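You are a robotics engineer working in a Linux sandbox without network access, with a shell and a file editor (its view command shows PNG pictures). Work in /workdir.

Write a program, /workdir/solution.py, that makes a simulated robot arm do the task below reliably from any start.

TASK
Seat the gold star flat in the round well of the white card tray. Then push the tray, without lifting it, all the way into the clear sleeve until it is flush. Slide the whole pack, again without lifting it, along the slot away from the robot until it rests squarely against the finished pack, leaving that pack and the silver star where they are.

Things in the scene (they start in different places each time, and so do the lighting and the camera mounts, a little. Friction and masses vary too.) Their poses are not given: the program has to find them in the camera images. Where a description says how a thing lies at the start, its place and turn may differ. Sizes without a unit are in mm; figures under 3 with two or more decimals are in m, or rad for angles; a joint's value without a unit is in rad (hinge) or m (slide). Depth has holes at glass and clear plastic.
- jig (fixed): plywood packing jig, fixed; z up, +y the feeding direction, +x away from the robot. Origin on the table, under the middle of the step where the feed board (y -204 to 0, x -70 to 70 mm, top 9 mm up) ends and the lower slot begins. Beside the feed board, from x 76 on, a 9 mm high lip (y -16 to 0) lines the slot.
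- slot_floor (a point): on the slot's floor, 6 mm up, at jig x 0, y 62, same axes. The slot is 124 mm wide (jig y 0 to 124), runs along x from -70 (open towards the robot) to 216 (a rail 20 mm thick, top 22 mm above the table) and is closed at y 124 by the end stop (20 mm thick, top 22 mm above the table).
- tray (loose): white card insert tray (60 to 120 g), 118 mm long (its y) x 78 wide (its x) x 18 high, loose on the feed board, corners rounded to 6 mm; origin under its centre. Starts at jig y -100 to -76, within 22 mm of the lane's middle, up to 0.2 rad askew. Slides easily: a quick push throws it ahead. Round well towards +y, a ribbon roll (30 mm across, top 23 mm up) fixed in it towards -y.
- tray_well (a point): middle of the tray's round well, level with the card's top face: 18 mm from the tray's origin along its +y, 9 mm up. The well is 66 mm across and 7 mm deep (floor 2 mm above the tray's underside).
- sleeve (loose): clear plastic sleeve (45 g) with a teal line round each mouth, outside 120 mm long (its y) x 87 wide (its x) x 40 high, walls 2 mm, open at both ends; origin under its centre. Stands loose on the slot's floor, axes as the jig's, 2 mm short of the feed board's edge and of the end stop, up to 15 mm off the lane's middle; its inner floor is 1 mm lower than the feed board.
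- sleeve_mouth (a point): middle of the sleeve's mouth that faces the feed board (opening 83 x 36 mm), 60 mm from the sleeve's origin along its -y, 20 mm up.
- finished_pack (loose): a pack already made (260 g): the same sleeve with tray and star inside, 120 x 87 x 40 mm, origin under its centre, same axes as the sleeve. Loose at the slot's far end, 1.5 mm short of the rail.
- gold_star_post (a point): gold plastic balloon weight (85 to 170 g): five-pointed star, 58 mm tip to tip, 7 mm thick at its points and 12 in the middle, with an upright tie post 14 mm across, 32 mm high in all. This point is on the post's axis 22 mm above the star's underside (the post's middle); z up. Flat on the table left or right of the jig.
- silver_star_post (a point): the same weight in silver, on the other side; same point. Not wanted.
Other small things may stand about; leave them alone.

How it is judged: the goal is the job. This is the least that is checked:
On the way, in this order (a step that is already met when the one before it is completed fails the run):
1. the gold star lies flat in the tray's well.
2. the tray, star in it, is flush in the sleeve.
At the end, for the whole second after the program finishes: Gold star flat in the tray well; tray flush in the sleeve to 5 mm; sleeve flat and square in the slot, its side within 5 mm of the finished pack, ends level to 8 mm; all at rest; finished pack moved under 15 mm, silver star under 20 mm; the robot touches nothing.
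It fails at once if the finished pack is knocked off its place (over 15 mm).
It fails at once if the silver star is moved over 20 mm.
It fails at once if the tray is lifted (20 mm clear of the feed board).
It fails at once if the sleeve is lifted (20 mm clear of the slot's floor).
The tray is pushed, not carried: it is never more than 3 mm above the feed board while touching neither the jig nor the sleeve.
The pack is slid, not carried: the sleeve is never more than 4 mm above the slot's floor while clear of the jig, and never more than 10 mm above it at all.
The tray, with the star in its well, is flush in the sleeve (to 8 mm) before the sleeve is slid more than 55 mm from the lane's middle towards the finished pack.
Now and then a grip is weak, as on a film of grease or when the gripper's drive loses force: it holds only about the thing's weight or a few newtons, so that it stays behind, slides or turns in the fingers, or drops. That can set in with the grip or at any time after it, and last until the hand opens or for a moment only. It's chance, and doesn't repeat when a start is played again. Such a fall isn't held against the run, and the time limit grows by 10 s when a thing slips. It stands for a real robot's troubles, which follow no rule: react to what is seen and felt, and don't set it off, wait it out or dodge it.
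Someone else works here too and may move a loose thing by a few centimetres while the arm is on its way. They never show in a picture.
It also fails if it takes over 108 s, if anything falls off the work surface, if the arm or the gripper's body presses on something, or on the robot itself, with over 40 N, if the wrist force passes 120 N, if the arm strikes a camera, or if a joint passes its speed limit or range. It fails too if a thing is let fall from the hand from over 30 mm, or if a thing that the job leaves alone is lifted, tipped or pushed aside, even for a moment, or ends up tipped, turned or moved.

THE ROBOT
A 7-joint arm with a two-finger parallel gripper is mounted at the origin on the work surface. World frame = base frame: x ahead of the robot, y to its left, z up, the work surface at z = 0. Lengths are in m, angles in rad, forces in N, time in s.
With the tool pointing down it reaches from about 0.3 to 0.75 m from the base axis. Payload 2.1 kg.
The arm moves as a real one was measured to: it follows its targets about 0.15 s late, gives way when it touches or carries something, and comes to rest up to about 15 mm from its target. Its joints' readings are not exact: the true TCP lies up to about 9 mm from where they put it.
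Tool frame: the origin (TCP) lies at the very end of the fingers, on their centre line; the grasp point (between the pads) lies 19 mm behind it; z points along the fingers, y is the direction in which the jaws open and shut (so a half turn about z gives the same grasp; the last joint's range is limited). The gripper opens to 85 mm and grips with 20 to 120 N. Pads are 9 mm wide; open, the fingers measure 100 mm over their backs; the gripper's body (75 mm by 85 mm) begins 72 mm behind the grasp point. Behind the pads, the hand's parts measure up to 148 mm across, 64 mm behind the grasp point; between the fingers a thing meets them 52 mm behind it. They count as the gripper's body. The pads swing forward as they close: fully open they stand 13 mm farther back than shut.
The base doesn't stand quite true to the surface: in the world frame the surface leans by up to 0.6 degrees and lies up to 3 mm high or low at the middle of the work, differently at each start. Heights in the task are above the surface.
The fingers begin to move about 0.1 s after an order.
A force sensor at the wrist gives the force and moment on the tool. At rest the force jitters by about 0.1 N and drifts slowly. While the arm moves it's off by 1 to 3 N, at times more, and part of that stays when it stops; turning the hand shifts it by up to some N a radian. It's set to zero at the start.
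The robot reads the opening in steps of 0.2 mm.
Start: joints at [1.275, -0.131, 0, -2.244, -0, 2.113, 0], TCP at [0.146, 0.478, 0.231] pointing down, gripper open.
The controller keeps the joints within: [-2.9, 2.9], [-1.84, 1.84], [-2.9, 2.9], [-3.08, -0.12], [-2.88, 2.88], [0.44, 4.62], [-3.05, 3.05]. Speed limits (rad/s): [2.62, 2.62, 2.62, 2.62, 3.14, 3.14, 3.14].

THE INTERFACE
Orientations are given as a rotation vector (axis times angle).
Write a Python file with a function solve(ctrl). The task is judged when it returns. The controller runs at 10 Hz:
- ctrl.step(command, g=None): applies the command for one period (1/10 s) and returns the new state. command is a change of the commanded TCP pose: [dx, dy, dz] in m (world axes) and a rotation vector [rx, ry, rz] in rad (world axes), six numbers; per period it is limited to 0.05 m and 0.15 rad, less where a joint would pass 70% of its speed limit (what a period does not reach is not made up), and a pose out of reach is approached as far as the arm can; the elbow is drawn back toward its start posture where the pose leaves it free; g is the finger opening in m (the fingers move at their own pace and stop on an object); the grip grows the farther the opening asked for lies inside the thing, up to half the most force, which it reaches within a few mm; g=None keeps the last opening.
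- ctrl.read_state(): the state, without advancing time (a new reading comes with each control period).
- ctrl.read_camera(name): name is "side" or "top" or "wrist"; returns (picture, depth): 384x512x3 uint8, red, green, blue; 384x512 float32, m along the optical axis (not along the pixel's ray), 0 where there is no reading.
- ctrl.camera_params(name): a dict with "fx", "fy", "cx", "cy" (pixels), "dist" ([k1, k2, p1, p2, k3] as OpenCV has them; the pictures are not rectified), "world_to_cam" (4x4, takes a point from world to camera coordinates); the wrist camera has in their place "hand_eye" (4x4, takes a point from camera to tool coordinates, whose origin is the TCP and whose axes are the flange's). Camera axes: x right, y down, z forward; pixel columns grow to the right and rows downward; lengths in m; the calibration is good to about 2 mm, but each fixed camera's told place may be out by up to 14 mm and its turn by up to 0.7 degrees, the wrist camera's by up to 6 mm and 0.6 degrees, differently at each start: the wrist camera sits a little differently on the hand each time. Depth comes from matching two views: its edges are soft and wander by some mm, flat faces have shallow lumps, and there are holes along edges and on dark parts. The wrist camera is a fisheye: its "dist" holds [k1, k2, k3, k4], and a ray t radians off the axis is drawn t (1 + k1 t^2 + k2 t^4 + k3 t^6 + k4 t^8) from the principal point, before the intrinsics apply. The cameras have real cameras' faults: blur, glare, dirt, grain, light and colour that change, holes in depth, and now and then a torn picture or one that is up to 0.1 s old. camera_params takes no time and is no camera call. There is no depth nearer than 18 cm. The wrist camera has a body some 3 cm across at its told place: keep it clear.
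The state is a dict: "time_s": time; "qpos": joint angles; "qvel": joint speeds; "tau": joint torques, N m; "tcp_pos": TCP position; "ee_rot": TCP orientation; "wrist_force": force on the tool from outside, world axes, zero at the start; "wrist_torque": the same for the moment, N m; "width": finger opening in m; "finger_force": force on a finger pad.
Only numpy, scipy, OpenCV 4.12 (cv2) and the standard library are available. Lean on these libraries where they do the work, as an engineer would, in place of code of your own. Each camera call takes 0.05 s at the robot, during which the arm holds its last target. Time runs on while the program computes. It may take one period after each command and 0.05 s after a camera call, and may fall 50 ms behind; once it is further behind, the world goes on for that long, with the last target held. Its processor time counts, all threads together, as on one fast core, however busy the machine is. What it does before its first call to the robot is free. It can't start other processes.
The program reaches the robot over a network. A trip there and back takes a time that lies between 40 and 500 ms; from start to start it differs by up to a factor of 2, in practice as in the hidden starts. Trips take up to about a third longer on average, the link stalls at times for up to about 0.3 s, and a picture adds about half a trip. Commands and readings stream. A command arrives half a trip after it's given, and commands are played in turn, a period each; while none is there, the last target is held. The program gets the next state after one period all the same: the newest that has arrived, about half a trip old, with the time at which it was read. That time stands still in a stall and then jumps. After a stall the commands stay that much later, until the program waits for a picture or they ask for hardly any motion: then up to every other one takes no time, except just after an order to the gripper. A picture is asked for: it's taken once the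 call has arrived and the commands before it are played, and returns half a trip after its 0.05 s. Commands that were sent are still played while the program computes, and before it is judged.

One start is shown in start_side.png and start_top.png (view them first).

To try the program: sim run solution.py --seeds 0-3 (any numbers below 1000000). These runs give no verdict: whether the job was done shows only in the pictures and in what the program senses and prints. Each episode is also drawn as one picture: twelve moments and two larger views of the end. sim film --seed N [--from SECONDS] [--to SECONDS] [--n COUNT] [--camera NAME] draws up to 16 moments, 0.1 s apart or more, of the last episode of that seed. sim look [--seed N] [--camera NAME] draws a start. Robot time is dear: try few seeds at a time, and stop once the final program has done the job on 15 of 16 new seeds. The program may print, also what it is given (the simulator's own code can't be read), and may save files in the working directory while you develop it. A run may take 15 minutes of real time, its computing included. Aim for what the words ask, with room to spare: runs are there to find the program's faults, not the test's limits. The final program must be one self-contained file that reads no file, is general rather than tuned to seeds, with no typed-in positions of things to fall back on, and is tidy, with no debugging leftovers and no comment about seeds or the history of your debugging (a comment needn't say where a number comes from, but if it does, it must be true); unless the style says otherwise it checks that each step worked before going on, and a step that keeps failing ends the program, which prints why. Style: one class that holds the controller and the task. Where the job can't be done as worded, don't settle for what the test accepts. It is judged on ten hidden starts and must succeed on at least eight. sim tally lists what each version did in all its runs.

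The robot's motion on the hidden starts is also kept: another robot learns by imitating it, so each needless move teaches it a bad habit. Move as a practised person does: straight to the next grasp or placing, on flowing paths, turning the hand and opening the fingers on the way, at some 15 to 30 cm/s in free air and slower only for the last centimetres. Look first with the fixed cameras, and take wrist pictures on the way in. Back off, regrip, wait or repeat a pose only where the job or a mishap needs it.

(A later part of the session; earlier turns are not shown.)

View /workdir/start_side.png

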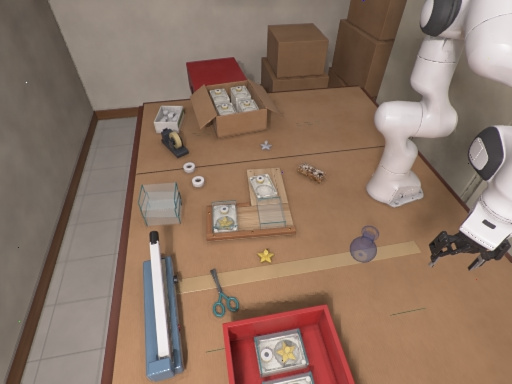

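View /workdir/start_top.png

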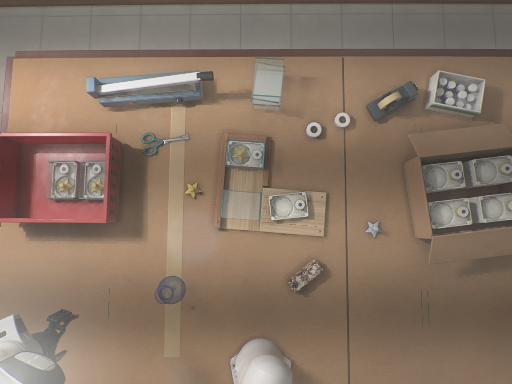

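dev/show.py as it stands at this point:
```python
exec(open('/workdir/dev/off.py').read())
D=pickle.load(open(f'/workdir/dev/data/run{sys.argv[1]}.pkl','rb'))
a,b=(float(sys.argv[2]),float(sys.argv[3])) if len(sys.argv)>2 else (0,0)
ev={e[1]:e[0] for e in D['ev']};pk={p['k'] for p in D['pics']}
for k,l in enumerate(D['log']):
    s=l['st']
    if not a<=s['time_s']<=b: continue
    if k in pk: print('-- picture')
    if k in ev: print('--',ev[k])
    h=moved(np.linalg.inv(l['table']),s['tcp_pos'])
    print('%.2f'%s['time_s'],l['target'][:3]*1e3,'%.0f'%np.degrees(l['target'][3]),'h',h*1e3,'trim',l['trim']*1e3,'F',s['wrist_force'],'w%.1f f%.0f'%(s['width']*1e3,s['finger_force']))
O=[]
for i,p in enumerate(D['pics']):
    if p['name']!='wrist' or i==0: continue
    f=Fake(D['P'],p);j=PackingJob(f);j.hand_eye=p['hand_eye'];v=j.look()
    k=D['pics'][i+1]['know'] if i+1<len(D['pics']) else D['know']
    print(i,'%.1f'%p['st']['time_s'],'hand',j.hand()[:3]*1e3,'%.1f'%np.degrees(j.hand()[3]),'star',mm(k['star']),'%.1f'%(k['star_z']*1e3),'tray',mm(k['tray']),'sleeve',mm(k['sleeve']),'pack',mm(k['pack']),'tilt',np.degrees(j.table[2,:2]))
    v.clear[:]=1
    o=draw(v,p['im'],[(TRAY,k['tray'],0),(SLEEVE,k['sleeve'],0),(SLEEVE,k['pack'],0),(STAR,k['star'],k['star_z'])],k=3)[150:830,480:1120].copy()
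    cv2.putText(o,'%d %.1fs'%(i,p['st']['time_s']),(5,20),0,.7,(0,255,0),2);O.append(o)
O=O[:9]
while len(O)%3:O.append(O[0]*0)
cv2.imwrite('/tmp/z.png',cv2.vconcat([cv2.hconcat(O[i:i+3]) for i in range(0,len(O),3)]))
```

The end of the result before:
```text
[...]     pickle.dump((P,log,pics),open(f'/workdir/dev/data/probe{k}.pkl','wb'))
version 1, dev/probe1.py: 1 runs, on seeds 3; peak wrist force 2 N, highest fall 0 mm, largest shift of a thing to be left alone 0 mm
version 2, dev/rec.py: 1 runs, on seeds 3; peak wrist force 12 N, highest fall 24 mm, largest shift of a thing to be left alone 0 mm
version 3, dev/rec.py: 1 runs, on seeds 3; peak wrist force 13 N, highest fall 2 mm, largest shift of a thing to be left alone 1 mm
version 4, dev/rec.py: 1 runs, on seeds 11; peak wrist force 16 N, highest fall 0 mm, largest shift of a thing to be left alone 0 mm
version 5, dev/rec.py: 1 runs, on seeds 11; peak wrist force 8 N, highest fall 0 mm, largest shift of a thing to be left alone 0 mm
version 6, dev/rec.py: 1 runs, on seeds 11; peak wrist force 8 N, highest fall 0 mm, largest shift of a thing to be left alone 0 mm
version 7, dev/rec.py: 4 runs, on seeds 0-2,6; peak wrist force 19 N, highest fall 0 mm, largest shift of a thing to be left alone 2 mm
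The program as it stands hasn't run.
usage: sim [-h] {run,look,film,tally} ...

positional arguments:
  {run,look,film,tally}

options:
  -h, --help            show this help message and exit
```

```bash
cd /workdir; python3 dev/show.py 8 5.5 10; python3 dev/show.py 8 29 48 | head -170
```

```text
5.54 [ 569.2 -309.1   78.4] -7 h [ 568.3 -307.4   81.2] trim [-0.5  0.4  0.8] F [-0.6  0.2  0.2] w42.0 f0
5.66 [ 573.2 -314.1   69.9] -9 h [ 568.3 -307.3   81.1] trim [-0.8  0.7  1.3] F [-0.9  0.1  0.1] w42.0 f0
5.75 [ 578.2 -320.3   59.1] -12 h [ 568.1 -307.3   80.9] trim [-1.   0.9  1.7] F [-0.8  0.   0.3] w42.0 f0
5.85 [ 582.1 -325.2   49.6] -13 h [ 568.8 -306.4   80. ] trim [-0.9  0.7  1.5] F [-0.7  0.5 -0. ] w42.0 f0
5.92 [ 584.1 -327.6   43.1] -14 h [ 569.6 -306.    79. ] trim [-0.9  0.2  1.5] F [-0.8  1.1  0.3] w42.0 f0
6.04 [ 584.6 -328.2   38.8] -15 h [ 570.5 -308.5   73.6] trim [-1.  -0.4  1.4] F [-0.7  0.4  0.9] w42.0 f0
6.14 [ 584.6 -328.2   35.3] -15 h [ 572.1 -314.3   64.8] trim [-1.  -0.4  1.4] F [-0.9  0.6  0.5] w42.0 f0
6.24 [ 584.6 -328.2   31.8] -15 h [ 575.  -320.4   53.8] trim [-1.  -0.4  1.4] F [-0.9  0.4  0.4] w42.0 f0
6.34 [ 584.6 -328.2   28.3] -15 h [ 578.4 -324.4   43.8] trim [-1.  -0.4  1.4] F [-1. -0. -1.] w42.0 f0
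6.44 [ 584.6 -328.2   24.8] -15 h [ 580.3 -326.9   37.2] trim [ 0.3 -0.7  2.2] F [-0.2  0.2 -0.4] w42.0 f0
6.56 [ 584.6 -328.2   21.5] -15 h [ 580.8 -327.4   33.4] trim [ 1.1 -1.   2.1] F [-0.4  0.5 -0.1] w42.0 f0
6.65 [ 584.6 -328.2   21.5] -15 h [ 580.9 -327.    31.9] trim [ 1.6 -1.   2.1] F [-0.4  0.4  0.2] w42.0 f0
6.75 [ 584.6 -328.2   21.5] -15 h [ 581.  -326.8   29.9] trim [ 1.9 -1.2  2. ] F [-0.5  0.2  0.3] w42.0 f0
6.85 [ 584.6 -328.2   21.5] -15 h [ 581.5 -326.9   27.3] trim [ 2.1 -1.3  1.9] F [-0.7  0.6 -0.1] w42.0 f0
6.93 [ 584.6 -328.2   21.5] -15 h [ 582.4 -327.1   24.8] trim [ 2.2 -1.5  1.8] F [-0.7  0.4 -0.1] w42.0 f0
7.03 [ 584.6 -328.2   21.5] -15 h [ 583.3 -327.3   22.8] trim [ 2.3 -1.6  1.9] F [-0.3  0.2 -0.3] w42.0 f0
7.12 [ 584.6 -328.2   18.7] -15 h [ 584.  -327.5   22.7] trim [ 2.2 -1.7  1.9] F [-0.8  0.4  0.2] w42.0 f0
7.26 [ 584.6 -328.2   16.9] -15 h [ 585.3 -328.4   23.4] trim [ 2.3 -1.7  1.6] F [-0.8  0.1  0. ] w42.0 f0
7.36 [ 584.6 -328.2   16.2] -15 h [ 585.7 -328.7   23.5] trim [ 2.  -1.5  1.1] F [-1.   0.1  0.2] w42.0 f0
7.39 [ 584.6 -328.2   16. ] -15 h [ 585.7 -328.7   23.4] trim [ 1.7 -1.4  0.8] F [-0.9 -0.   0.1] w42.0 f0
7.55 [ 584.6 -328.2   16. ] -15 h [ 585.2 -328.4   21.7] trim [ 1.6 -1.3  0.5] F [-1.   0.1  0.3] w42.0 f0
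7.63 [ 584.6 -328.2   16. ] -15 h [ 584.9 -328.4   19.5] trim [ 1.6 -1.3  0.5] F [-0.6  0.2  0. ] w42.0 f0
7.73 [ 584.6 -328.2   16. ] -15 h [ 584.7 -328.5   16.8] trim [ 1.6 -1.3  0.5] F [-0.6  0.2  0.2] w42.0 f0
7.84 [ 584.6 -328.2   16. ] -15 h [ 584.6 -328.5   15.8] trim [ 1.6 -1.3  0.5] F [-0.6  0.4  0.4] w41.5 f0
7.96 [ 584.6 -328.2   16. ] -15 h [ 584.8 -328.6   15.5] trim [ 1.6 -1.3  0.5] F [-0.4  0.1  0.2] w24.8 f0
8.03 [ 584.6 -328.2   16. ] -15 h [ 584.8 -328.7   15.3] trim [ 1.6 -1.3  0.5] F [-0.9 -1.3  1.3] w14.8 f1
8.15 [ 584.6 -328.2   16. ] -15 h [ 585.1 -328.8   15.6] trim [ 1.6 -1.3  0.5] F [-1.   0.8  3.1] w8.8 f58
-- place_star
8.24 [ 584.6 -328.2   17.3] -15 h [ 586.3 -329.3   16. ] trim [ 1.6 -1.3  0.5] F [ 1.6 -0.9  1.2] w5.1 f0
8.34 [ 584.6 -328.2   17.3] -15 h [ 587.  -329.3   16.2] trim [ 1.1 -1.   0.5] F [-0.6 -0.1  0. ] w0.0 f0
8.45 [ 584.6 -328.2   17.3] -15 h [ 586.5 -329.3   15.8] trim [ 1.1 -1.   0.5] F [-0.8  0.2  0. ] w0.0 f0
8.56 [ 584.6 -328.2   17.3] -15 h [ 586.3 -329.4   15.5] trim [ 1.1 -1.   0.5] F [-0.9  0.1  0.1] w0.0 f0
8.65 [ 584.6 -328.2   18.7] -15 h [ 586.2 -329.3   15.3] trim [ 1.1 -1.   0.5] F [-0.9  0.2  0.1] w1.3 f0
8.74 [ 584.6 -328.2   24. ] -15 h [ 586.1 -329.2   15.1] trim [ 0.8 -0.8  0.7] F [-0.8  0.2  0.2] w14.6 f0
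8.86 [ 584.6 -328.2   34.7] -15 h [ 585.9 -329.2   14.9] trim [ 0.6 -0.7  1.1] F [-1.   0.2  0.3] w32.3 f0
8.93 [ 584.6 -328.2   49.3] -15 h [ 585.9 -329.2   14.9] trim [ 0.3 -0.5  1.6] F [-1.   0.2  0.2] w37.8 f0
9.03 [ 584.6 -328.2   65.3] -15 h [ 586.2 -329.1   15.3] trim [ 0.2 -0.3  2. ] F [-0.9  0.1 -0.3] w38.0 f0
9.16 [ 584.6 -328.2   81.3] -15 h [ 587.3 -329.5   19.2] trim [-0.  -0.3  2.1] F [-0.7  0.1 -0.5] w38.0 f0
9.26 [ 584.6 -328.2   96.6] -15 h [ 588.2 -329.8   28. ] trim [-0.5 -0.1  1.7] F [-0.6  0.6 -1. ] w38.0 f0
9.36 [ 584.6 -328.2  108.9] -15 h [ 589.  -330.    42.8] trim [-0.5 -0.1  1.7] F [-0.8 -0.4 -0.6] w38.0 f0
9.46 [ 584.6 -328.2  116.4] -15 h [ 589.2 -329.8   61.4] trim [-0.5 -0.1  1.7] F [-0.7  0.7 -0.5] w38.0 f0
9.55 [ 584.6 -328.2  119.4] -15 h [ 588.6 -329.2   78.7] trim [-0.5 -0.1  1.7] F [-0.2  0.7  0.6] w38.0 f0
9.63 [ 584.6 -328.2  120. ] -15 h [ 587.7 -328.6   92.7] trim [-0.5 -0.1  1.7] F [-1.1  0.   0.5] w38.0 f0
9.75 [ 584.6 -328.2  120. ] -15 h [ 586.1 -327.7  108.3] trim [-0.5 -0.1  1.7] F [-0.9  0.4  1.1] w38.0 f0
9.86 [ 584.6 -328.2  120. ] -15 h [ 584.8 -326.9  117.5] trim [-0.5 -0.1  1.7] F [-0.6  0.1  0.6] w38.0 f0
2 5.3 hand [ 568.2 -307.6   81.2] -5.7 star [ 584.6 -328.2   -4.1] 0.0 tray [518.1 -70.4   5. ] sleeve [505.   72.    8.6] pack [680.1  91.6   4.3] tilt [ 0.5 -0.5]
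3 10.3 hand [ 583.1 -326.3  123.1] -14.3 star [ 552.3 -321.4    2. ] -0.2 tray [533.2 -92.3   5.2] sleeve [505.   72.    8.6] pack [680.1  91.6   4.3] tilt [ 0.1 -1. ]
4 12.2 hand [ 553.3 -325.2   82.3] -49.1 star [ 551.3 -322.3    2. ] -0.2 tray [533.2 -92.3   5.2] sleeve [505.   72.    8.6] pack [680.1  91.6   4.3] tilt [ 0.1 -0.9]
5 17.2 hand [534.6 -99.5  80.7] -85.1 star [533.8 -99.   19.8] 63.2 tray [532.9 -93.6   5.3] sleeve [505.   72.    8.6] pack [680.1  91.6   4.3] tilt [ 0.2 -0.6]
6 20.4 hand [534.2 -77.5  29.7] -84.6 star [531.5 -77.3  20.3] 11.0 tray [533.  -92.2   5. ] sleeve [505.   72.    8.6] pack [680.1  91.6   4.3] tilt [ 0.1 -0.5]
7 22.8 hand [ 536.7 -128.6   24. ] -85.2 star [531.5 -77.3  20.3] 11.0 tray [529.5 -44.8   6.6] sleeve [518.4  51.6   6.6] pack [680.1  91.6   4.3] tilt [ 0.1 -0.6]
8 25.3 hand [533.5 -80.6  22.7] -83.2 star [531.5 -77.3  20.3] 11.0 tray [529.7 -45.9   7.1] sleeve [518.4  51.8   6.4] pack [680.1  91.6   4.3] tilt [ 0.1 -0.5]
9 29.0 hand [529.5 -13.8  16.5] -83.6 star [531.5 -77.3  20.3] 11.0 tray [522.8  48.7   6.4] sleeve [522.3  54.7   6.4] pack [695.5  72.4   6.5] tilt [ 0.  -0.5]
10 31.1 hand [530.8 -29.4  85.5] -83.4 star [531.5 -77.3  20.3] 11.0 tray [523.6  47.5   6.4] sleeve [522.5  54.2   6.4] pack [695.5  72.4   6.5] tilt [ 0.1 -0.5]
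11 34.0 hand [532.9  -8.4  14.4] -83.6 star [531.5 -77.3  20.3] 11.0 tray [610.   64.7   6.5] sleeve [609.3  64.7   6.5] pack [695.6  72.3   6.4] tilt [ 0.1 -0.5]
13 43.9 hand [616.5   6.7  83.3] -82.9 star [531.5 -77.3  20.3] 11.0 tray [610.2  62.8   5.8] sleeve [609.5  62.7   5.8] pack [696.2  70.7   6.2] tilt [ 0.1 -0.4]
15 51.0 hand [616.2   3.6  83.5] -83.6 star [531.5 -77.3  20.3] 11.0 tray [610.2  62.8   5.9] sleeve [609.5  62.7   5.9] pack [696.5  70.9   6. ] tilt [ 0.1 -0.4]
-- picture
29.13 [529.6 -14.5  16.5] -84 h [529.5 -13.8  16.5] trim [1.8 1.  1.3] F [ 3.  -7.   2.5] w38.0 f4
29.26 [529.9 -17.1  16.5] -84 h [529.5 -13.8  16.5] trim [1.8 1.  1.3] F [ 3.  -7.1  2.4] w38.0 f4
29.37 [530.4 -22.   17.5] -84 h [529.5 -13.8  16.5] trim [1.8 1.  1.3] F [ 3.  -6.9  2.4] w38.0 f4
29.45 [531.  -27.1  21.8] -84 h [529.7 -14.   16.6] trim [1.8 1.  1.3] F [ 1.8 -5.1  1.4] w38.0 f3
29.57 [531.4 -30.4  31.1] -84 h [530.5 -15.3  17.1] trim [1.8 1.  1.3] F [-0.3  0.3  0.4] w38.0 f0
29.64 [531.5 -31.6  44.8] -84 h [530.4 -15.9  16.9] trim [1.5 1.  1.1] F [-0.2  0.6  0.1] w38.0 f0
29.77 [531.5 -31.7  59.9] -84 h [530.  -18.6  16.4] trim [1.4 1.  1. ] F [-1.1  1.2 -0.3] w38.0 f0
29.87 [531.5 -31.7  72.7] -84 h [531.3 -23.2  18.6] trim [1.4 1.  1. ] F [-0.3  1.1  0.1] w38.0 f0
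29.97 [531.5 -31.7  80.8] -84 h [533.5 -27.   25.7] trim [1.3 0.9 1.2] F [-0.2  0.8 -0.6] w38.0 f0
30.05 [531.5 -31.7  84.3] -84 h [534.9 -28.3  36. ] trim [1.3 0.9 1.2] F [-0.8  0.6 -0.2] w38.0 f0
30.17 [531.5 -31.7  85. ] -84 h [536.1 -27.5  55.2] trim [1.3 0.9 1.2] F [-0.7  1.4 -0.2] w38.0 f0
30.27 [531.5 -31.7  85. ] -84 h [535.7 -27.2  71.3] trim [1.3 0.9 1.2] F [-0.3  1.3  0.8] w38.0 f0
30.36 [531.5 -31.7  85. ] -84 h [534.7 -28.7  82. ] trim [1.3 0.9 1.2] F [-0.   1.   1.2] w38.0 f0
30.43 [531.5 -31.7  85. ] -84 h [533.8 -30.   86.5] trim [1.3 0.9 1.2] F [-0.1  0.7  1. ] w38.0 f0
30.57 [531.5 -31.7  85. ] -84 h [532.5 -30.2  87.1] trim [1.3 0.9 1.2] F [-0.2  0.9 -0. ] w38.0 f0
30.65 [531.5 -31.7  85. ] -84 h [531.5 -30.1  86.3] trim [1.3 0.9 1.2] F [-0.7  1.1  0.2] w38.0 f0
-- picture
-- push_tray
31.20 [531.5 -31.   84. ] -84 h [530.8 -29.4  85.5] trim [1.3 0.9 1.2] F [-0.4  1.1  0.1] w38.0 f0
31.31 [531.7 -30.6  81.6] -84 h [530.8 -29.4  85.5] trim [1.5 0.9 0.9] F [-0.5  1.   0. ] w38.0 f0
31.38 [532.  -30.1  76.6] -84 h [530.8 -29.4  85.5] trim [1.6 0.9 0.7] F [-0.5  0.9  0.1] w38.0 f0
31.51 [532.2 -29.7  69.5] -84 h [530.8 -29.6  85.4] trim [1.7 0.9 0.6] F [-0.6  1.2  0.4] w38.0 f0
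31.60 [532.3 -29.5  61.6] -84 h [530.5 -29.2  84.6] trim [1.8 0.9 0.5] F [-0.9  1.1  0.2] w38.0 f0
31.70 [532.3 -29.5  53.6] -84 h [530.2 -28.6  82.7] trim [1.9 0.9 0.6] F [-1.1  1.1  0.5] w38.0 f0
31.82 [532.3 -29.5  45.6] -84 h [530.1 -28.8  77.9] trim [2.2 0.9 0.6] F [-0.9  1.   1.1] w38.0 f0
31.91 [532.3 -29.5  37.6] -84 h [529.6 -29.5  72.6] trim [2.5 0.9 0.6] F [-0.4  0.9  0.4] w38.0 f0
32.02 [532.2 -29.5  29.8] -84 h [529.2 -30.4  62.9] trim [3.  0.9 0.5] F [-0.9  0.4  0.1] w38.0 f0
32.11 [532.2 -29.   22.9] -84 h [529.1 -30.4  55.5] trim [3.5 0.9 0.6] F [-0.7  0.7 -0.2] w38.0 f0
32.22 [532.  -27.5  18.2] -84 h [529.6 -30.3  46.2] trim [3.5 0.9 0.6] F [-1.   0.   0.2] w38.0 f0
32.32 [531.7 -25.   16. ] -84 h [529.6 -30.2  37.7] trim [3.9 0.9 0.7] F [-0.9  0.4 -0. ] w38.0 f0
32.39 [531.3 -21.8  15.5] -84 h [529.7 -29.3  31.6] trim [3.9 0.9 0.7] F [-0.5  0.6 -0.3] w38.0 f0
32.52 [530.9 -18.3  15.5] -84 h [530.1 -27.   22.8] trim [4.3 0.9 0.6] F [-0.6  0.6  0.1] w38.0 f0
32.62 [530.4 -14.8  15.5] -84 h [530.5 -25.   17.4] trim [4.6 0.9 0.5] F [-0.9  0.7 -0.1] w38.0 f0
32.70 [530.  -11.3  15.5] -84 h [530.9 -23.4  14.7] trim [4.8 0.9 0.4] F [-0.9  0.6  0.1] w38.0 f0
32.81 [529.6  -7.9  15.5] -84 h [531.4 -22.3  14.2] trim [4.7 0.9 0.8] F [-1.8 -1.2  1.9] w38.0 f1
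32.92 [529.2  -4.4  15.5] -84 h [532.1 -18.8  14.5] trim [4.4 0.9 1.1] F [-0.6  0.5  0.4] w38.0 f0
33.02 [528.8  -1.4  15.5] -84 h [532.5 -13.9  14.7] trim [4.1 0.9 1.3] F [-1.3 -0.1  0.3] w38.0 f1
33.12 [528.5   0.7  15.5] -84 h [533.3 -12.7  14.9] trim [3.6 0.9 1.3] F [-1.3 -2.8 -0.9] w38.0 f2
33.21 [528.4   1.8  15.5] -84 h [533.3 -12.5  14.9] trim [3.1 0.9 1.2] F [-1.3 -4.8 -0.4] w38.0 f3
33.30 [528.4   2.   15.5] -84 h [533.3 -12.2  14.7] trim [2.6 0.9 1.1] F [-1.4 -7.   0.4] w38.0 f4
33.42 [528.4   2.   15.5] -84 h [533.3 -11.3  14.5] trim [2.3 0.9 1.1] F [-1.5 -7.  -0.2] w38.0 f4
33.49 [528.4   2.   15.5] -84 h [533.1  -9.4  14.2] trim [2.3 0.9 1.1] F [-2.2 -7.8  1.6] w38.0 f4
-- picture
-- slide_pack
34.12 [533.   -9.   14.4] -84 h [532.9  -8.4  14.4] trim [1.3 0.9 1.2] F [-0.8 -6.9  0.7] w38.0 f4
34.17 [533.3 -11.7  14.4] -84 h [532.9  -8.4  14.4] trim [1.3 0.9 1.2] F [-0.7 -7.   0.7] w38.0 f4
34.25 [533.8 -16.5  15.4] -84 h [532.9  -8.4  14.4] trim [1.3 0.9 1.2] F [-0.7 -6.9  0.7] w38.0 f4
34.41 [534.4 -21.6  19.7] -84 h [533.2  -8.7  14.4] trim [1.3 0.9 1.2] F [-1.3 -0.   0.1] w50.2 f0
34.47 [534.8 -24.9  29. ] -84 h [532.9  -8.7  14.2] trim [1.3 0.9 1.2] F [-0.9  0.2  0.3] w58.8 f0
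34.60 [534.4 -25.6  41.3] -83 h [533.6 -10.1  13.9] trim [1.3 0.9 1.2] F [-0.7  1.   0.3] w59.9 f0
34.68 [532.3 -23.8  51.5] -81 h [534.4 -13.4  14.1] trim [1.1 0.8 1.3] F [-0.7  0.8 -0. ] w59.9 f0
34.82 [528.3 -20.1  56.7] -76 h [536.8 -20.3  18.7] trim [0.9 0.8 1.5] F [-0.6  0.3 -0.7] w59.9 f0
34.92 [522.8 -14.9  58. ] -70 h [539.4 -22.8  28.2] trim [0.3 0.8 1.4] F [-0.6  0.  -0.1] w59.9 f0
35.01 [516.8  -9.3  58. ] -63 h [540.1 -22.1  39.7] trim [0.3 0.8 1.4] F [-1.  -0.4  0.1] w59.9 f0
35.11 [510.8  -3.7  58. ] -56 h [537.8 -18.9  51. ] trim [0.3 0.8 1.4] F [-0.1  1.2  1.1] w59.9 f0
35.19 [504.8   1.9  58. ] -49 h [533.3 -16.3  56.8] trim [0.3 0.8 1.4] F [-0.4  0.5  0.7] w59.9 f0
35.29 [498.8   7.5  58. ] -42 h [525.6 -13.3  58.6] trim [-0.8 -0.4  1.3] F [-0.5  0.2  0.2] w59.9 f0
35.36 [492.8  13.2  58. ] -35 h [519.9 -10.4  57.9] trim [-1.1 -0.7  1.1] F [-1.2  0.9 -0.3] w59.9 f0
35.52 [486.8  18.8  58. ] -28 h [511.   -1.8  55.8] trim [-1.1 -0.7  1.1] F [ 0.1 -0.1  0.6] w59.9 f0
35.62 [480.8  24.4  58. ] -22 h [505.7   4.3  54.9] trim [-1.1 -0.7  1.1] F [-0.4  0.2  0.3] w59.9 f0
35.72 [474.8  30.   58. ] -15 h [499.3   9.6  54.5] trim [-1.1 -0.7  1.1] F [-0.8  0.2  0.7] w59.9 f0
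35.79 [468.8  35.6  58. ] -8 h [494.4  13.4  54.6] trim [-1.1 -0.7  1.1] F [-0.6  0.1  0.4] w59.9 f0
35.90 [463.3  40.8  57.4] -1 h [487.6  19.4  55. ] trim [-1.1 -0.7  1.1] F [-0.9  0.6  0.9] w59.9 f0
36.02 [459.1  44.6  54.9] 3 h [480.5  26.   55.3] trim [-1.1 -0.7  1.1] F [-0.9 -0.2 -0.2] w59.9 f0
36.11 [457.   46.6  49.7] 6 h [475.   31.1  55.4] trim [-1.1 -0.7  1.1] F [-0.9 -0.6  0. ] w59.9 f0
36.22 [456.4  47.2  42.6] 6 h [468.5  36.7  55.3] trim [-1.1 -0.7  1.1] F [-0.7  0.3 -0.4] w59.9 f0
36.32 [456.3  47.2  34.6] 6 h [463.   41.4  54.8] trim [-1.2 -0.8  1.8] F [-0.4 -0.2 -0.1] w59.9 f0
36.41 [456.3  47.2  26.6] 6 h [458.8  45.   53.1] trim [-1.3 -0.7  2.2] F [-0.3 -0.5  1. ] w59.9 f0
36.51 [457.   47.3  19.3] 6 h [455.2  46.7  49.2] trim [-1.3 -0.7  2.2] F [-0.7  0.1  0.2] w59.9 f0
36.62 [459.6  47.6  13.9] 6 h [452.8  46.5  43.4] trim [-0.8 -0.7  1.9] F [-0.9 -0.   0.5] w59.9 f0
36.71 [464.8  48.2  11.2] 6 h [452.   46.6  37.2] trim [ 0.2 -0.5  1.6] F [-0.5  0.   0.8] w59.9 f0
36.81 [472.1  49.   10.4] 6 h [451.9  46.4  29.5] trim [ 1.  -0.4  1.5] F [-0.8 -0.1 -0.1] w59.9 f0
36.90 [480.   49.9  10.4] 6 h [452.1  46.2  22.3] trim [ 1.6 -0.3  1.8] F [-1.2 -0.4 -0. ] w59.9 f0
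36.97 [488.   50.8  10.4] 6 h [453.4  46.4  18. ] trim [ 2.1 -0.1  2.1] F [-1.4  0.2  0.3] w59.9 f0
37.09 [495.9  51.8  10.4] 6 h [460.1  47.5  13.4] trim [2.1 0.  2.5] F [-1.1 -0.1 -0.1] w59.9 f0
37.22 [503.9  52.7  10.4] 6 h [471.2  49.3  12.5] trim [ 1.5 -0.1  2.3] F [-0.5 -0.2  0.1] w59.9 f0
37.30 [511.8  53.6  10.4] 6 h [477.7  50.1  12.6] trim [ 1.4 -0.3  1.5] F [-1.   0.  -0.7] w59.9 f0
37.39 [519.8  54.5  10.4] 6 h [485.   50.9  12.7] trim [ 1.4 -0.4  1. ] F [-1.1  0.8 -0.6] w59.9 f0
37.51 [527.7  55.4  10.4] 6 h [494.4  51.9  12.9] trim [ 1.4 -0.4  1. ] F [-0.7 -0.  -0. ] w59.9 f0
37.58 [535.5  56.3  10.4] 6 h [500.2  52.5  12.9] trim [ 1.4 -0.4  1. ] F [-1.4  0.2  0.3] w59.9 f0
37.69 [542.7  57.1  10.4] 6 h [508.4  53.4  12.8] trim [ 1.4 -0.4  1. ] F [-1.7  0.1  0.6] w59.9 f1
37.78 [548.7  57.8  10.4] 6 h [515.4  54.   12.8] trim [ 1.5 -0.4  0.5] F [-1.6  0.2  0.8] w59.9 f1
37.91 [553.2  58.3  10.4] 6 h [525.2  54.9  12.8] trim [ 1.5 -0.4  0.5] F [-1.4  0.3  0.9] w59.9 f1
38.02 [556.7  58.7  10.4] 6 h [533.7  55.7  12.8] trim [ 1.5 -0.4  0.5] F [-1.7 -0.   0.9] w59.9 f1
38.11 [559.1  58.9  10.4] 6 h [540.3  56.3  12.7] trim [ 1.5 -0.3 -0. ] F [-2.1 -0.1  1.5] w59.9 f1
38.20 [560.3  59.1  10.4] 6 h [546.1  56.8  12.6] trim [ 1.6 -0.2 -0.4] F [-1.3  0.   1.5] w59.9 f1
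38.31 [560.7  59.1  10.4] 6 h [551.4  57.4  12.2] trim [ 1.6 -0.1 -0.7] F [-1.7 -0.4  1.6] w59.9 f1
38.42 [560.7  59.1  10.4] 6 h [555.3  57.8  11.8] trim [ 1.5 -0.  -0.9] F [-1.8 -0.   1.9] w59.9 f1
38.50 [560.7  59.1  10.4] 6 h [557.3  58.   11.3] trim [ 1.5  0.1 -0.9] F [-2.9  0.1  3.6] w60.1 f1
38.61 [560.7  59.1  10.4] 6 h [557.3  57.9  11.2] trim [ 1.6  0.2 -0.9] F [-3.3 -0.3  2.6] w60.1 f1
38.71 [560.7  59.1  10.4] 6 h [557.3  57.9  11.1] trim [ 1.8  0.3 -0.9] F [-3.6 -0.3  3.3] w60.1 f2
38.81 [560.7  59.1  10.4] 6 h [557.3  57.9  11.1] trim [ 2.3  0.4 -0.9] F [-3.9 -0.4  4. ] w60.1 f2
38.91 [560.7  59.1  10.4] 6 h [557.3  57.9  11.1] trim [ 3.1  0.6 -0.9] F [-4.1 -0.4  4.2] w60.1 f2
38.92 [560.7  59.1  10.4] 6 h [557.3  57.9  11.1] trim [ 3.6  0.8 -0.9] F [-4.2 -0.4  4.1] w60.1 f2
38.92 [560.7  59.1  10.4] 6 h [557.3  57.9  11.1] trim [ 4.   0.9 -0.9] F [-4.2 -0.4  4.1] w60.1 f2
39.21 [560.7  59.1  10.4] 6 h [557.3  57.9  11.1] trim [ 4.   0.9 -0.9] F [-3.9 -0.5  3.4] w60.1 f2
39.31 [560.7  59.1  10.4] 6 h [557.8  57.9  11.1] trim [ 4.5  1.1 -0.9] F [-3.9 -0.5  3.4] w60.1 f2
39.35 [560.7  59.1  10.4] 6 h [558.   58.   11.1] trim [ 4.9  1.3 -0.9] F [-3.8 -0.5  3.6] w60.1 f2
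39.52 [560.7  59.1  10.4] 6 h [558.2  58.   11.1] trim [ 5.2  1.5 -0.9] F [-4.3 -0.9  3.7] w60.1 f2
39.59 [560.7  59.1  10.4] 6 h [558.2  58.   11.1] trim [ 5.6  1.6 -0.9] F [-4.3 -0.8  3.7] w60.1 f2
39.70 [560.7  59.1  10.4] 6 h [558.2  58.   11.1] trim [ 5.8  1.8 -0.9] F [-4.4 -0.8  3.8] w60.1 f2
39.80 [557.6  57.9  11.1] 6 h [558.2  58.   11.1] trim [1.3 0.9 1.2] F [-4.8 -0.9  3.9] w60.1 f2
39.85 [554.9  57.6  11.1] 6 h [558.2  58.   11.2] trim [1.3 0.9 1.2] F [-4.9 -1.   3.8] w60.1 f2
40.01 [549.8  57.1  11.8] 6 h [558.2  58.   11.2] trim [1.3 0.9 1.2] F [-5.4 -1.3  3.9] w60.1 f2
40.12 [543.8  56.4  15.1] 6 h [558.1  58.   11.2] trim [1.3 0.9 1.2] F [-5.5 -1.3  4. ] w60.1 f2
40.20 [538.7  55.9  23. ] 6 h [558.1  57.9  11.2] trim [1.3 0.9 1.2] F [-5.6 -0.7  4.2] w60.1 f3
40.28 [535.4  55.5  35.6] 6 h [557.9  57.9  11. ] trim [1.3 0.9 1.2] F [-1.7  0.4  1.6] w60.1 f1
40.42 [533.   55.3  50.8] 6 h [557.2  57.9   9.8] trim [1.1 0.9 1.2] F [-0.1  0.2  0.6] w59.9 f0
40.52 [531.   55.1  65.5] 6 h [553.9  57.9   8.6] trim [0.9 0.9 1.5] F [-0.2  0.2 -0.4] w59.9 f0
40.61 [529.5  54.9  76.7] 6 h [549.3  57.9   9.7] trim [1.  0.8 2.2] F [-0.3 -0.  -0.7] w59.9 f0
40.70 [528.7  54.8  82.8] 6 h [545.8  57.8  14.9] trim [1.2 0.6 2.5] F [-0.8 -0.1 -1.1] w59.9 f0
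40.81 [528.4  54.8  84.8] 6 h [543.2  57.5  27.4] trim [1.  0.3 2. ] F [-0.9  0.2 -0.5] w59.9 f0
40.91 [528.4  54.8  85. ] 6 h [541.4  57.   43.8] trim [1.  0.3 2. ] F [-0.6  0.2  0.6] w59.9 f0
-- picture
-- slide_pack
41.46 [528.9  54.5  85. ] 6 h [528.8  54.6  87. ] trim [1.  0.3 2. ] F [-0.8 -0.1  0.8] w59.9 f0
41.61 [531.2  53.2  85. ] 3 h [528.4  54.7  86.7] trim [0.9 0.4 1.4] F [-0.7  0.2  0.4] w59.9 f0
41.73 [535.7  50.6  85. ] -1 h [528.4  54.7  86.7] trim [0.9 0.4 1.1] F [-0.6  0.2  0.5] w59.9 f0
41.79 [541.8  47.1  85. ] -8 h [528.4  54.6  86.7] trim [1.  0.4 0.9] F [-0.7  0.2  0.7] w59.9 f0
41.95 [548.6  43.3  85. ] -14 h [528.6  53.7  86.6] trim [1.  0.4 0.7] F [-0.8  0.2  0.6] w59.9 f0
42.05 [555.3  39.5  85. ] -21 h [530.5  51.9  86.4] trim [1.  0.6 0.6] F [-0.8  0.3  0.5] w59.9 f0
42.15 [562.   35.7  85. ] -28 h [535.3  48.9  86.4] trim [1.1 1.  0.4] F [-1.   0.3  0.8] w59.9 f0
42.23 [568.7  31.9  85. ] -35 h [540.8  45.8  86.3] trim [1.4 1.2 0.2] F [-0.8 -0.3  0.7] w59.9 f0
42.35 [575.5  28.1  85. ] -42 h [548.9  41.2  85.8] trim [1.4 1.4 0. ] F [-0.4  0.2  0.7] w59.9 f0
42.45 [582.2  24.3  85. ] -49 h [555.8  37.5  85.5] trim [ 1.5  1.5 -0. ] F [-0.3  0.2  0.4] w59.9 f0
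42.55 [588.9  20.4  85. ] -56 h [562.6  34.1  85.2] trim [1.6 1.6 0. ] F [-0.7  0.9  0.5] w59.9 f0
42.63 [595.6  16.6  85. ] -63 h [568.3  31.3  85.1] trim [1.5 1.8 0.1] F [-0.9 -0.2  0.7] w59.9 f0
42.69 [602.4  12.8  85. ] -69 h [572.2  29.2  85. ] trim [1.6 1.8 0.1] F [-0.6  0.1  0.3] w59.9 f0
42.86 [608.5   9.3  85. ] -76 h [583.3  23.   84.8] trim [1.7 1.8 0.1] F [-1.2  0.4 -0.3] w59.9 f0
42.96 [613.1   6.7  85. ] -80 h [590.   19.2  84.8] trim [1.7 1.9 0.1] F [-0.6  0.2 -0. ] w59.9 f0
43.05 [615.4   5.4  85. ] -83 h [596.   15.9  84.8] trim [1.8 1.9 0.2] F [-0.7  0.   0.3] w59.9 f0
43.16 [616.   5.  85.] -83 h [602.9  11.9  84.8] trim [1.8 2.  0.2] F [-1.1  0.6  0.5] w59.9 f0
43.25 [616.1   5.   85. ] -84 h [608.    9.1  84.6] trim [1.8 2.1 0.2] F [-0.6  0.7  0. ] w59.9 f0
43.33 [616.1   5.   85. ] -84 h [611.8   7.4  84.3] trim [1.7 2.2 0.3] F [-0.7  0.8  0.3] w59.9 f0
43.43 [616.1   5.   85. ] -84 h [614.8   6.3  83.8] trim [1.7 2.2 0.3] F [-0.6  0.6  0.4] w59.9 f0
-- picture
44.03 [615.5   6.   84.5] -83 h [616.5   6.7  83.3] trim [1.7 2.2 0.3] F [-0.7  0.6  0.2] w59.9 f0
44.15 [613.6   7.3  83.8] -81 h [616.5   6.7  83.3] trim [1.6 1.9 0.7] F [-0.6  0.7  0.2] w59.9 f0
44.26 [609.9   9.8  82.5] -76 h [616.5   6.7  83.3] trim [1.5 1.7 1. ] F [-0.6  0.6  0.2] w59.9 f0
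44.36 [604.8  13.4  80.6] -70 h [616.5   6.7  83.3] trim [1.4 1.5 1.2] F [-0.6  0.5  0.2] w59.9 f0
44.46 [599.2  17.3  78.5] -63 h [616.5   6.8  83.3] trim [1.3 1.4 1.3] F [-0.6  0.5  0.3] w59.9 f0
44.55 [593.6  21.1  76.5] -56 h [616.    8.2  82.9] trim [1.2 1.4 1.4] F [-0.2  0.2  0.6] w59.9 f0
44.66 [588.   25.   74.4] -49 h [612.9  11.6  80.5] trim [1.  1.1 1.5] F [-0.6  0.7 -0.2] w59.9 f0
44.75 [582.5  28.9  72.4] -42 h [608.6  15.1  77.7] trim [0.5 0.7 2. ] F [-0.3  0.6 -0.2] w59.9 f0
44.86 [576.9  32.8  70.3] -35 h [602.8  19.3  74.9] trim [-0.   0.2  2.6] F [ 0.2 -0.3 -0. ] w59.9 f0
44.95 [571.3  36.6  68.3] -29 h [597.5  22.7  73.2] trim [-0.5 -0.1  3.3] F [-0.4  0.2 -0.2] w59.9 f0
45.03 [565.7  40.5  66.2] -22 h [592.6  25.8  71.9] trim [-0.8 -0.3  3.8] F [-0.4  0.5 -0.5] w59.9 f0
45.15 [560.1  44.4  64.2] -15 h [585.5  30.   70.2] trim [-1.1 -0.5  4.1] F [-0.8  0.5  0.8] w59.9 f0
45.23 [554.5  48.3  62.1] -8 h [580.4  32.9  69.1] trim [-1.1 -0.6  4.2] F [-1.1 -0.1 -0.1] w59.9 f0
45.33 [549.4  51.8  59.5] -2 h [574.3  36.5  67.8] trim [-1.3 -0.7  4.2] F [-1.   0.5 -0. ] w59.9 f0
45.42 [545.7  54.4  55.5] 3 h [569.3  39.6  66.7] trim [-1.4 -0.8  4.2] F [-1.1 -0.4  0.9] w59.9 f0
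45.52 [543.9  55.7  49.5] 5 h [562.8  43.8  65. ] trim [-1.4 -0.9  4.2] F [-1.  -0.1  0.4] w59.9 f0
45.66 [543.4  56.   42. ] 6 h [555.   48.9  62.5] trim [-1.4 -1.1  4.1] F [-0.3 -0.2  0. ] w59.9 f0
45.76 [543.4  56.   34. ] 6 h [549.6  52.4  60.1] trim [-1.5 -1.1  4. ] F [-0.5 -0.3  0.4] w59.9 f0
45.85 [543.4  56.   26. ] 6 h [545.6  54.6  56.9] trim [-1.5 -1.2  3.9] F [-0.9  0.2  0.5] w59.9 f0
45.93 [543.8  56.   18.8] 6 h [542.4  55.2  53.1] trim [-1.3 -1.2  3.7] F [-0.7  0.5  0.5] w59.9 f0
46.05 [545.   56.1  13.6] 6 h [539.7  54.5  46.5] trim [-0.7 -1.2  3.7] F [-0.7  0.2  0.7] w59.9 f0
46.16 [547.4  56.4  11.1] 6 h [538.8  54.7  38.4] trim [ 0.3 -0.8  3.8] F [-0.6 -0.2  0.7] w59.9 f0
46.18 [550.6  56.7  10.4] 6 h [538.7  54.8  36.3] trim [ 1.1 -0.5  4. ] F [-0.7 -0.2  0.1] w59.9 f0
46.34 [554.   57.1  10.4] 6 h [538.6  55.5  23. ] trim [ 1.7 -0.4  4. ] F [-0.7  0.  -0.4] w59.9 f0
46.45 [557.3  57.4  10.4] 6 h [540.4  55.4  16.5] trim [ 2.2 -0.5  4. ] F [-1.4  0.1 -0.1] w59.9 f0
46.55 [559.7  57.7  10.4] 6 h [544.1  55.5  13.9] trim [ 2.3 -0.5  4.2] F [-0.8 -0.2  0. ] w59.9 f0
46.66 [560.9  57.8  10.4] 6 h [549.   56.1  13.6] trim [ 1.7 -0.5  4.1] F [-0.9  0.2  0.1] w59.9 f0
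46.71 [561.3  57.8  10.4] 6 h [551.4  56.4  13.9] trim [ 1.2 -0.5  3.3] F [-0.3 -0.1 -0.2] w59.9 f0
46.79 [561.4  57.8  10.4] 6 h [554.9  56.7  14.4] trim [ 1.2 -0.4  2.5] F [-0.2 -0.2  0.3] w59.9 f0
46.96 [561.4  57.8  10.4] 6 h [558.2  56.9  14.6] trim [ 1.4 -0.3  1.8] F [-3.3  0.3  2.3] w60.1 f1
47.05 [561.4  57.8  10.4] 6 h [558.3  56.9  14.6] trim [ 1.6 -0.2  1.8] F [-4.6 -0.6  4.2] w60.1 f2
47.13 [557.6  56.8  14.6] 6 h [558.3  56.9  14.6] trim [1.7 2.2 0.3] F [-3.7 -0.6  3.3] w60.1 f2
47.23 [555.   56.6  14.6] 6 h [558.3  56.9  14.6] trim [1.7 2.2 0.3] F [-3.7 -0.7  3.8] w60.1 f2
Exception ignored on flushing sys.stdout:
BrokenPipeError: [Errno 32] Broken pipe
```

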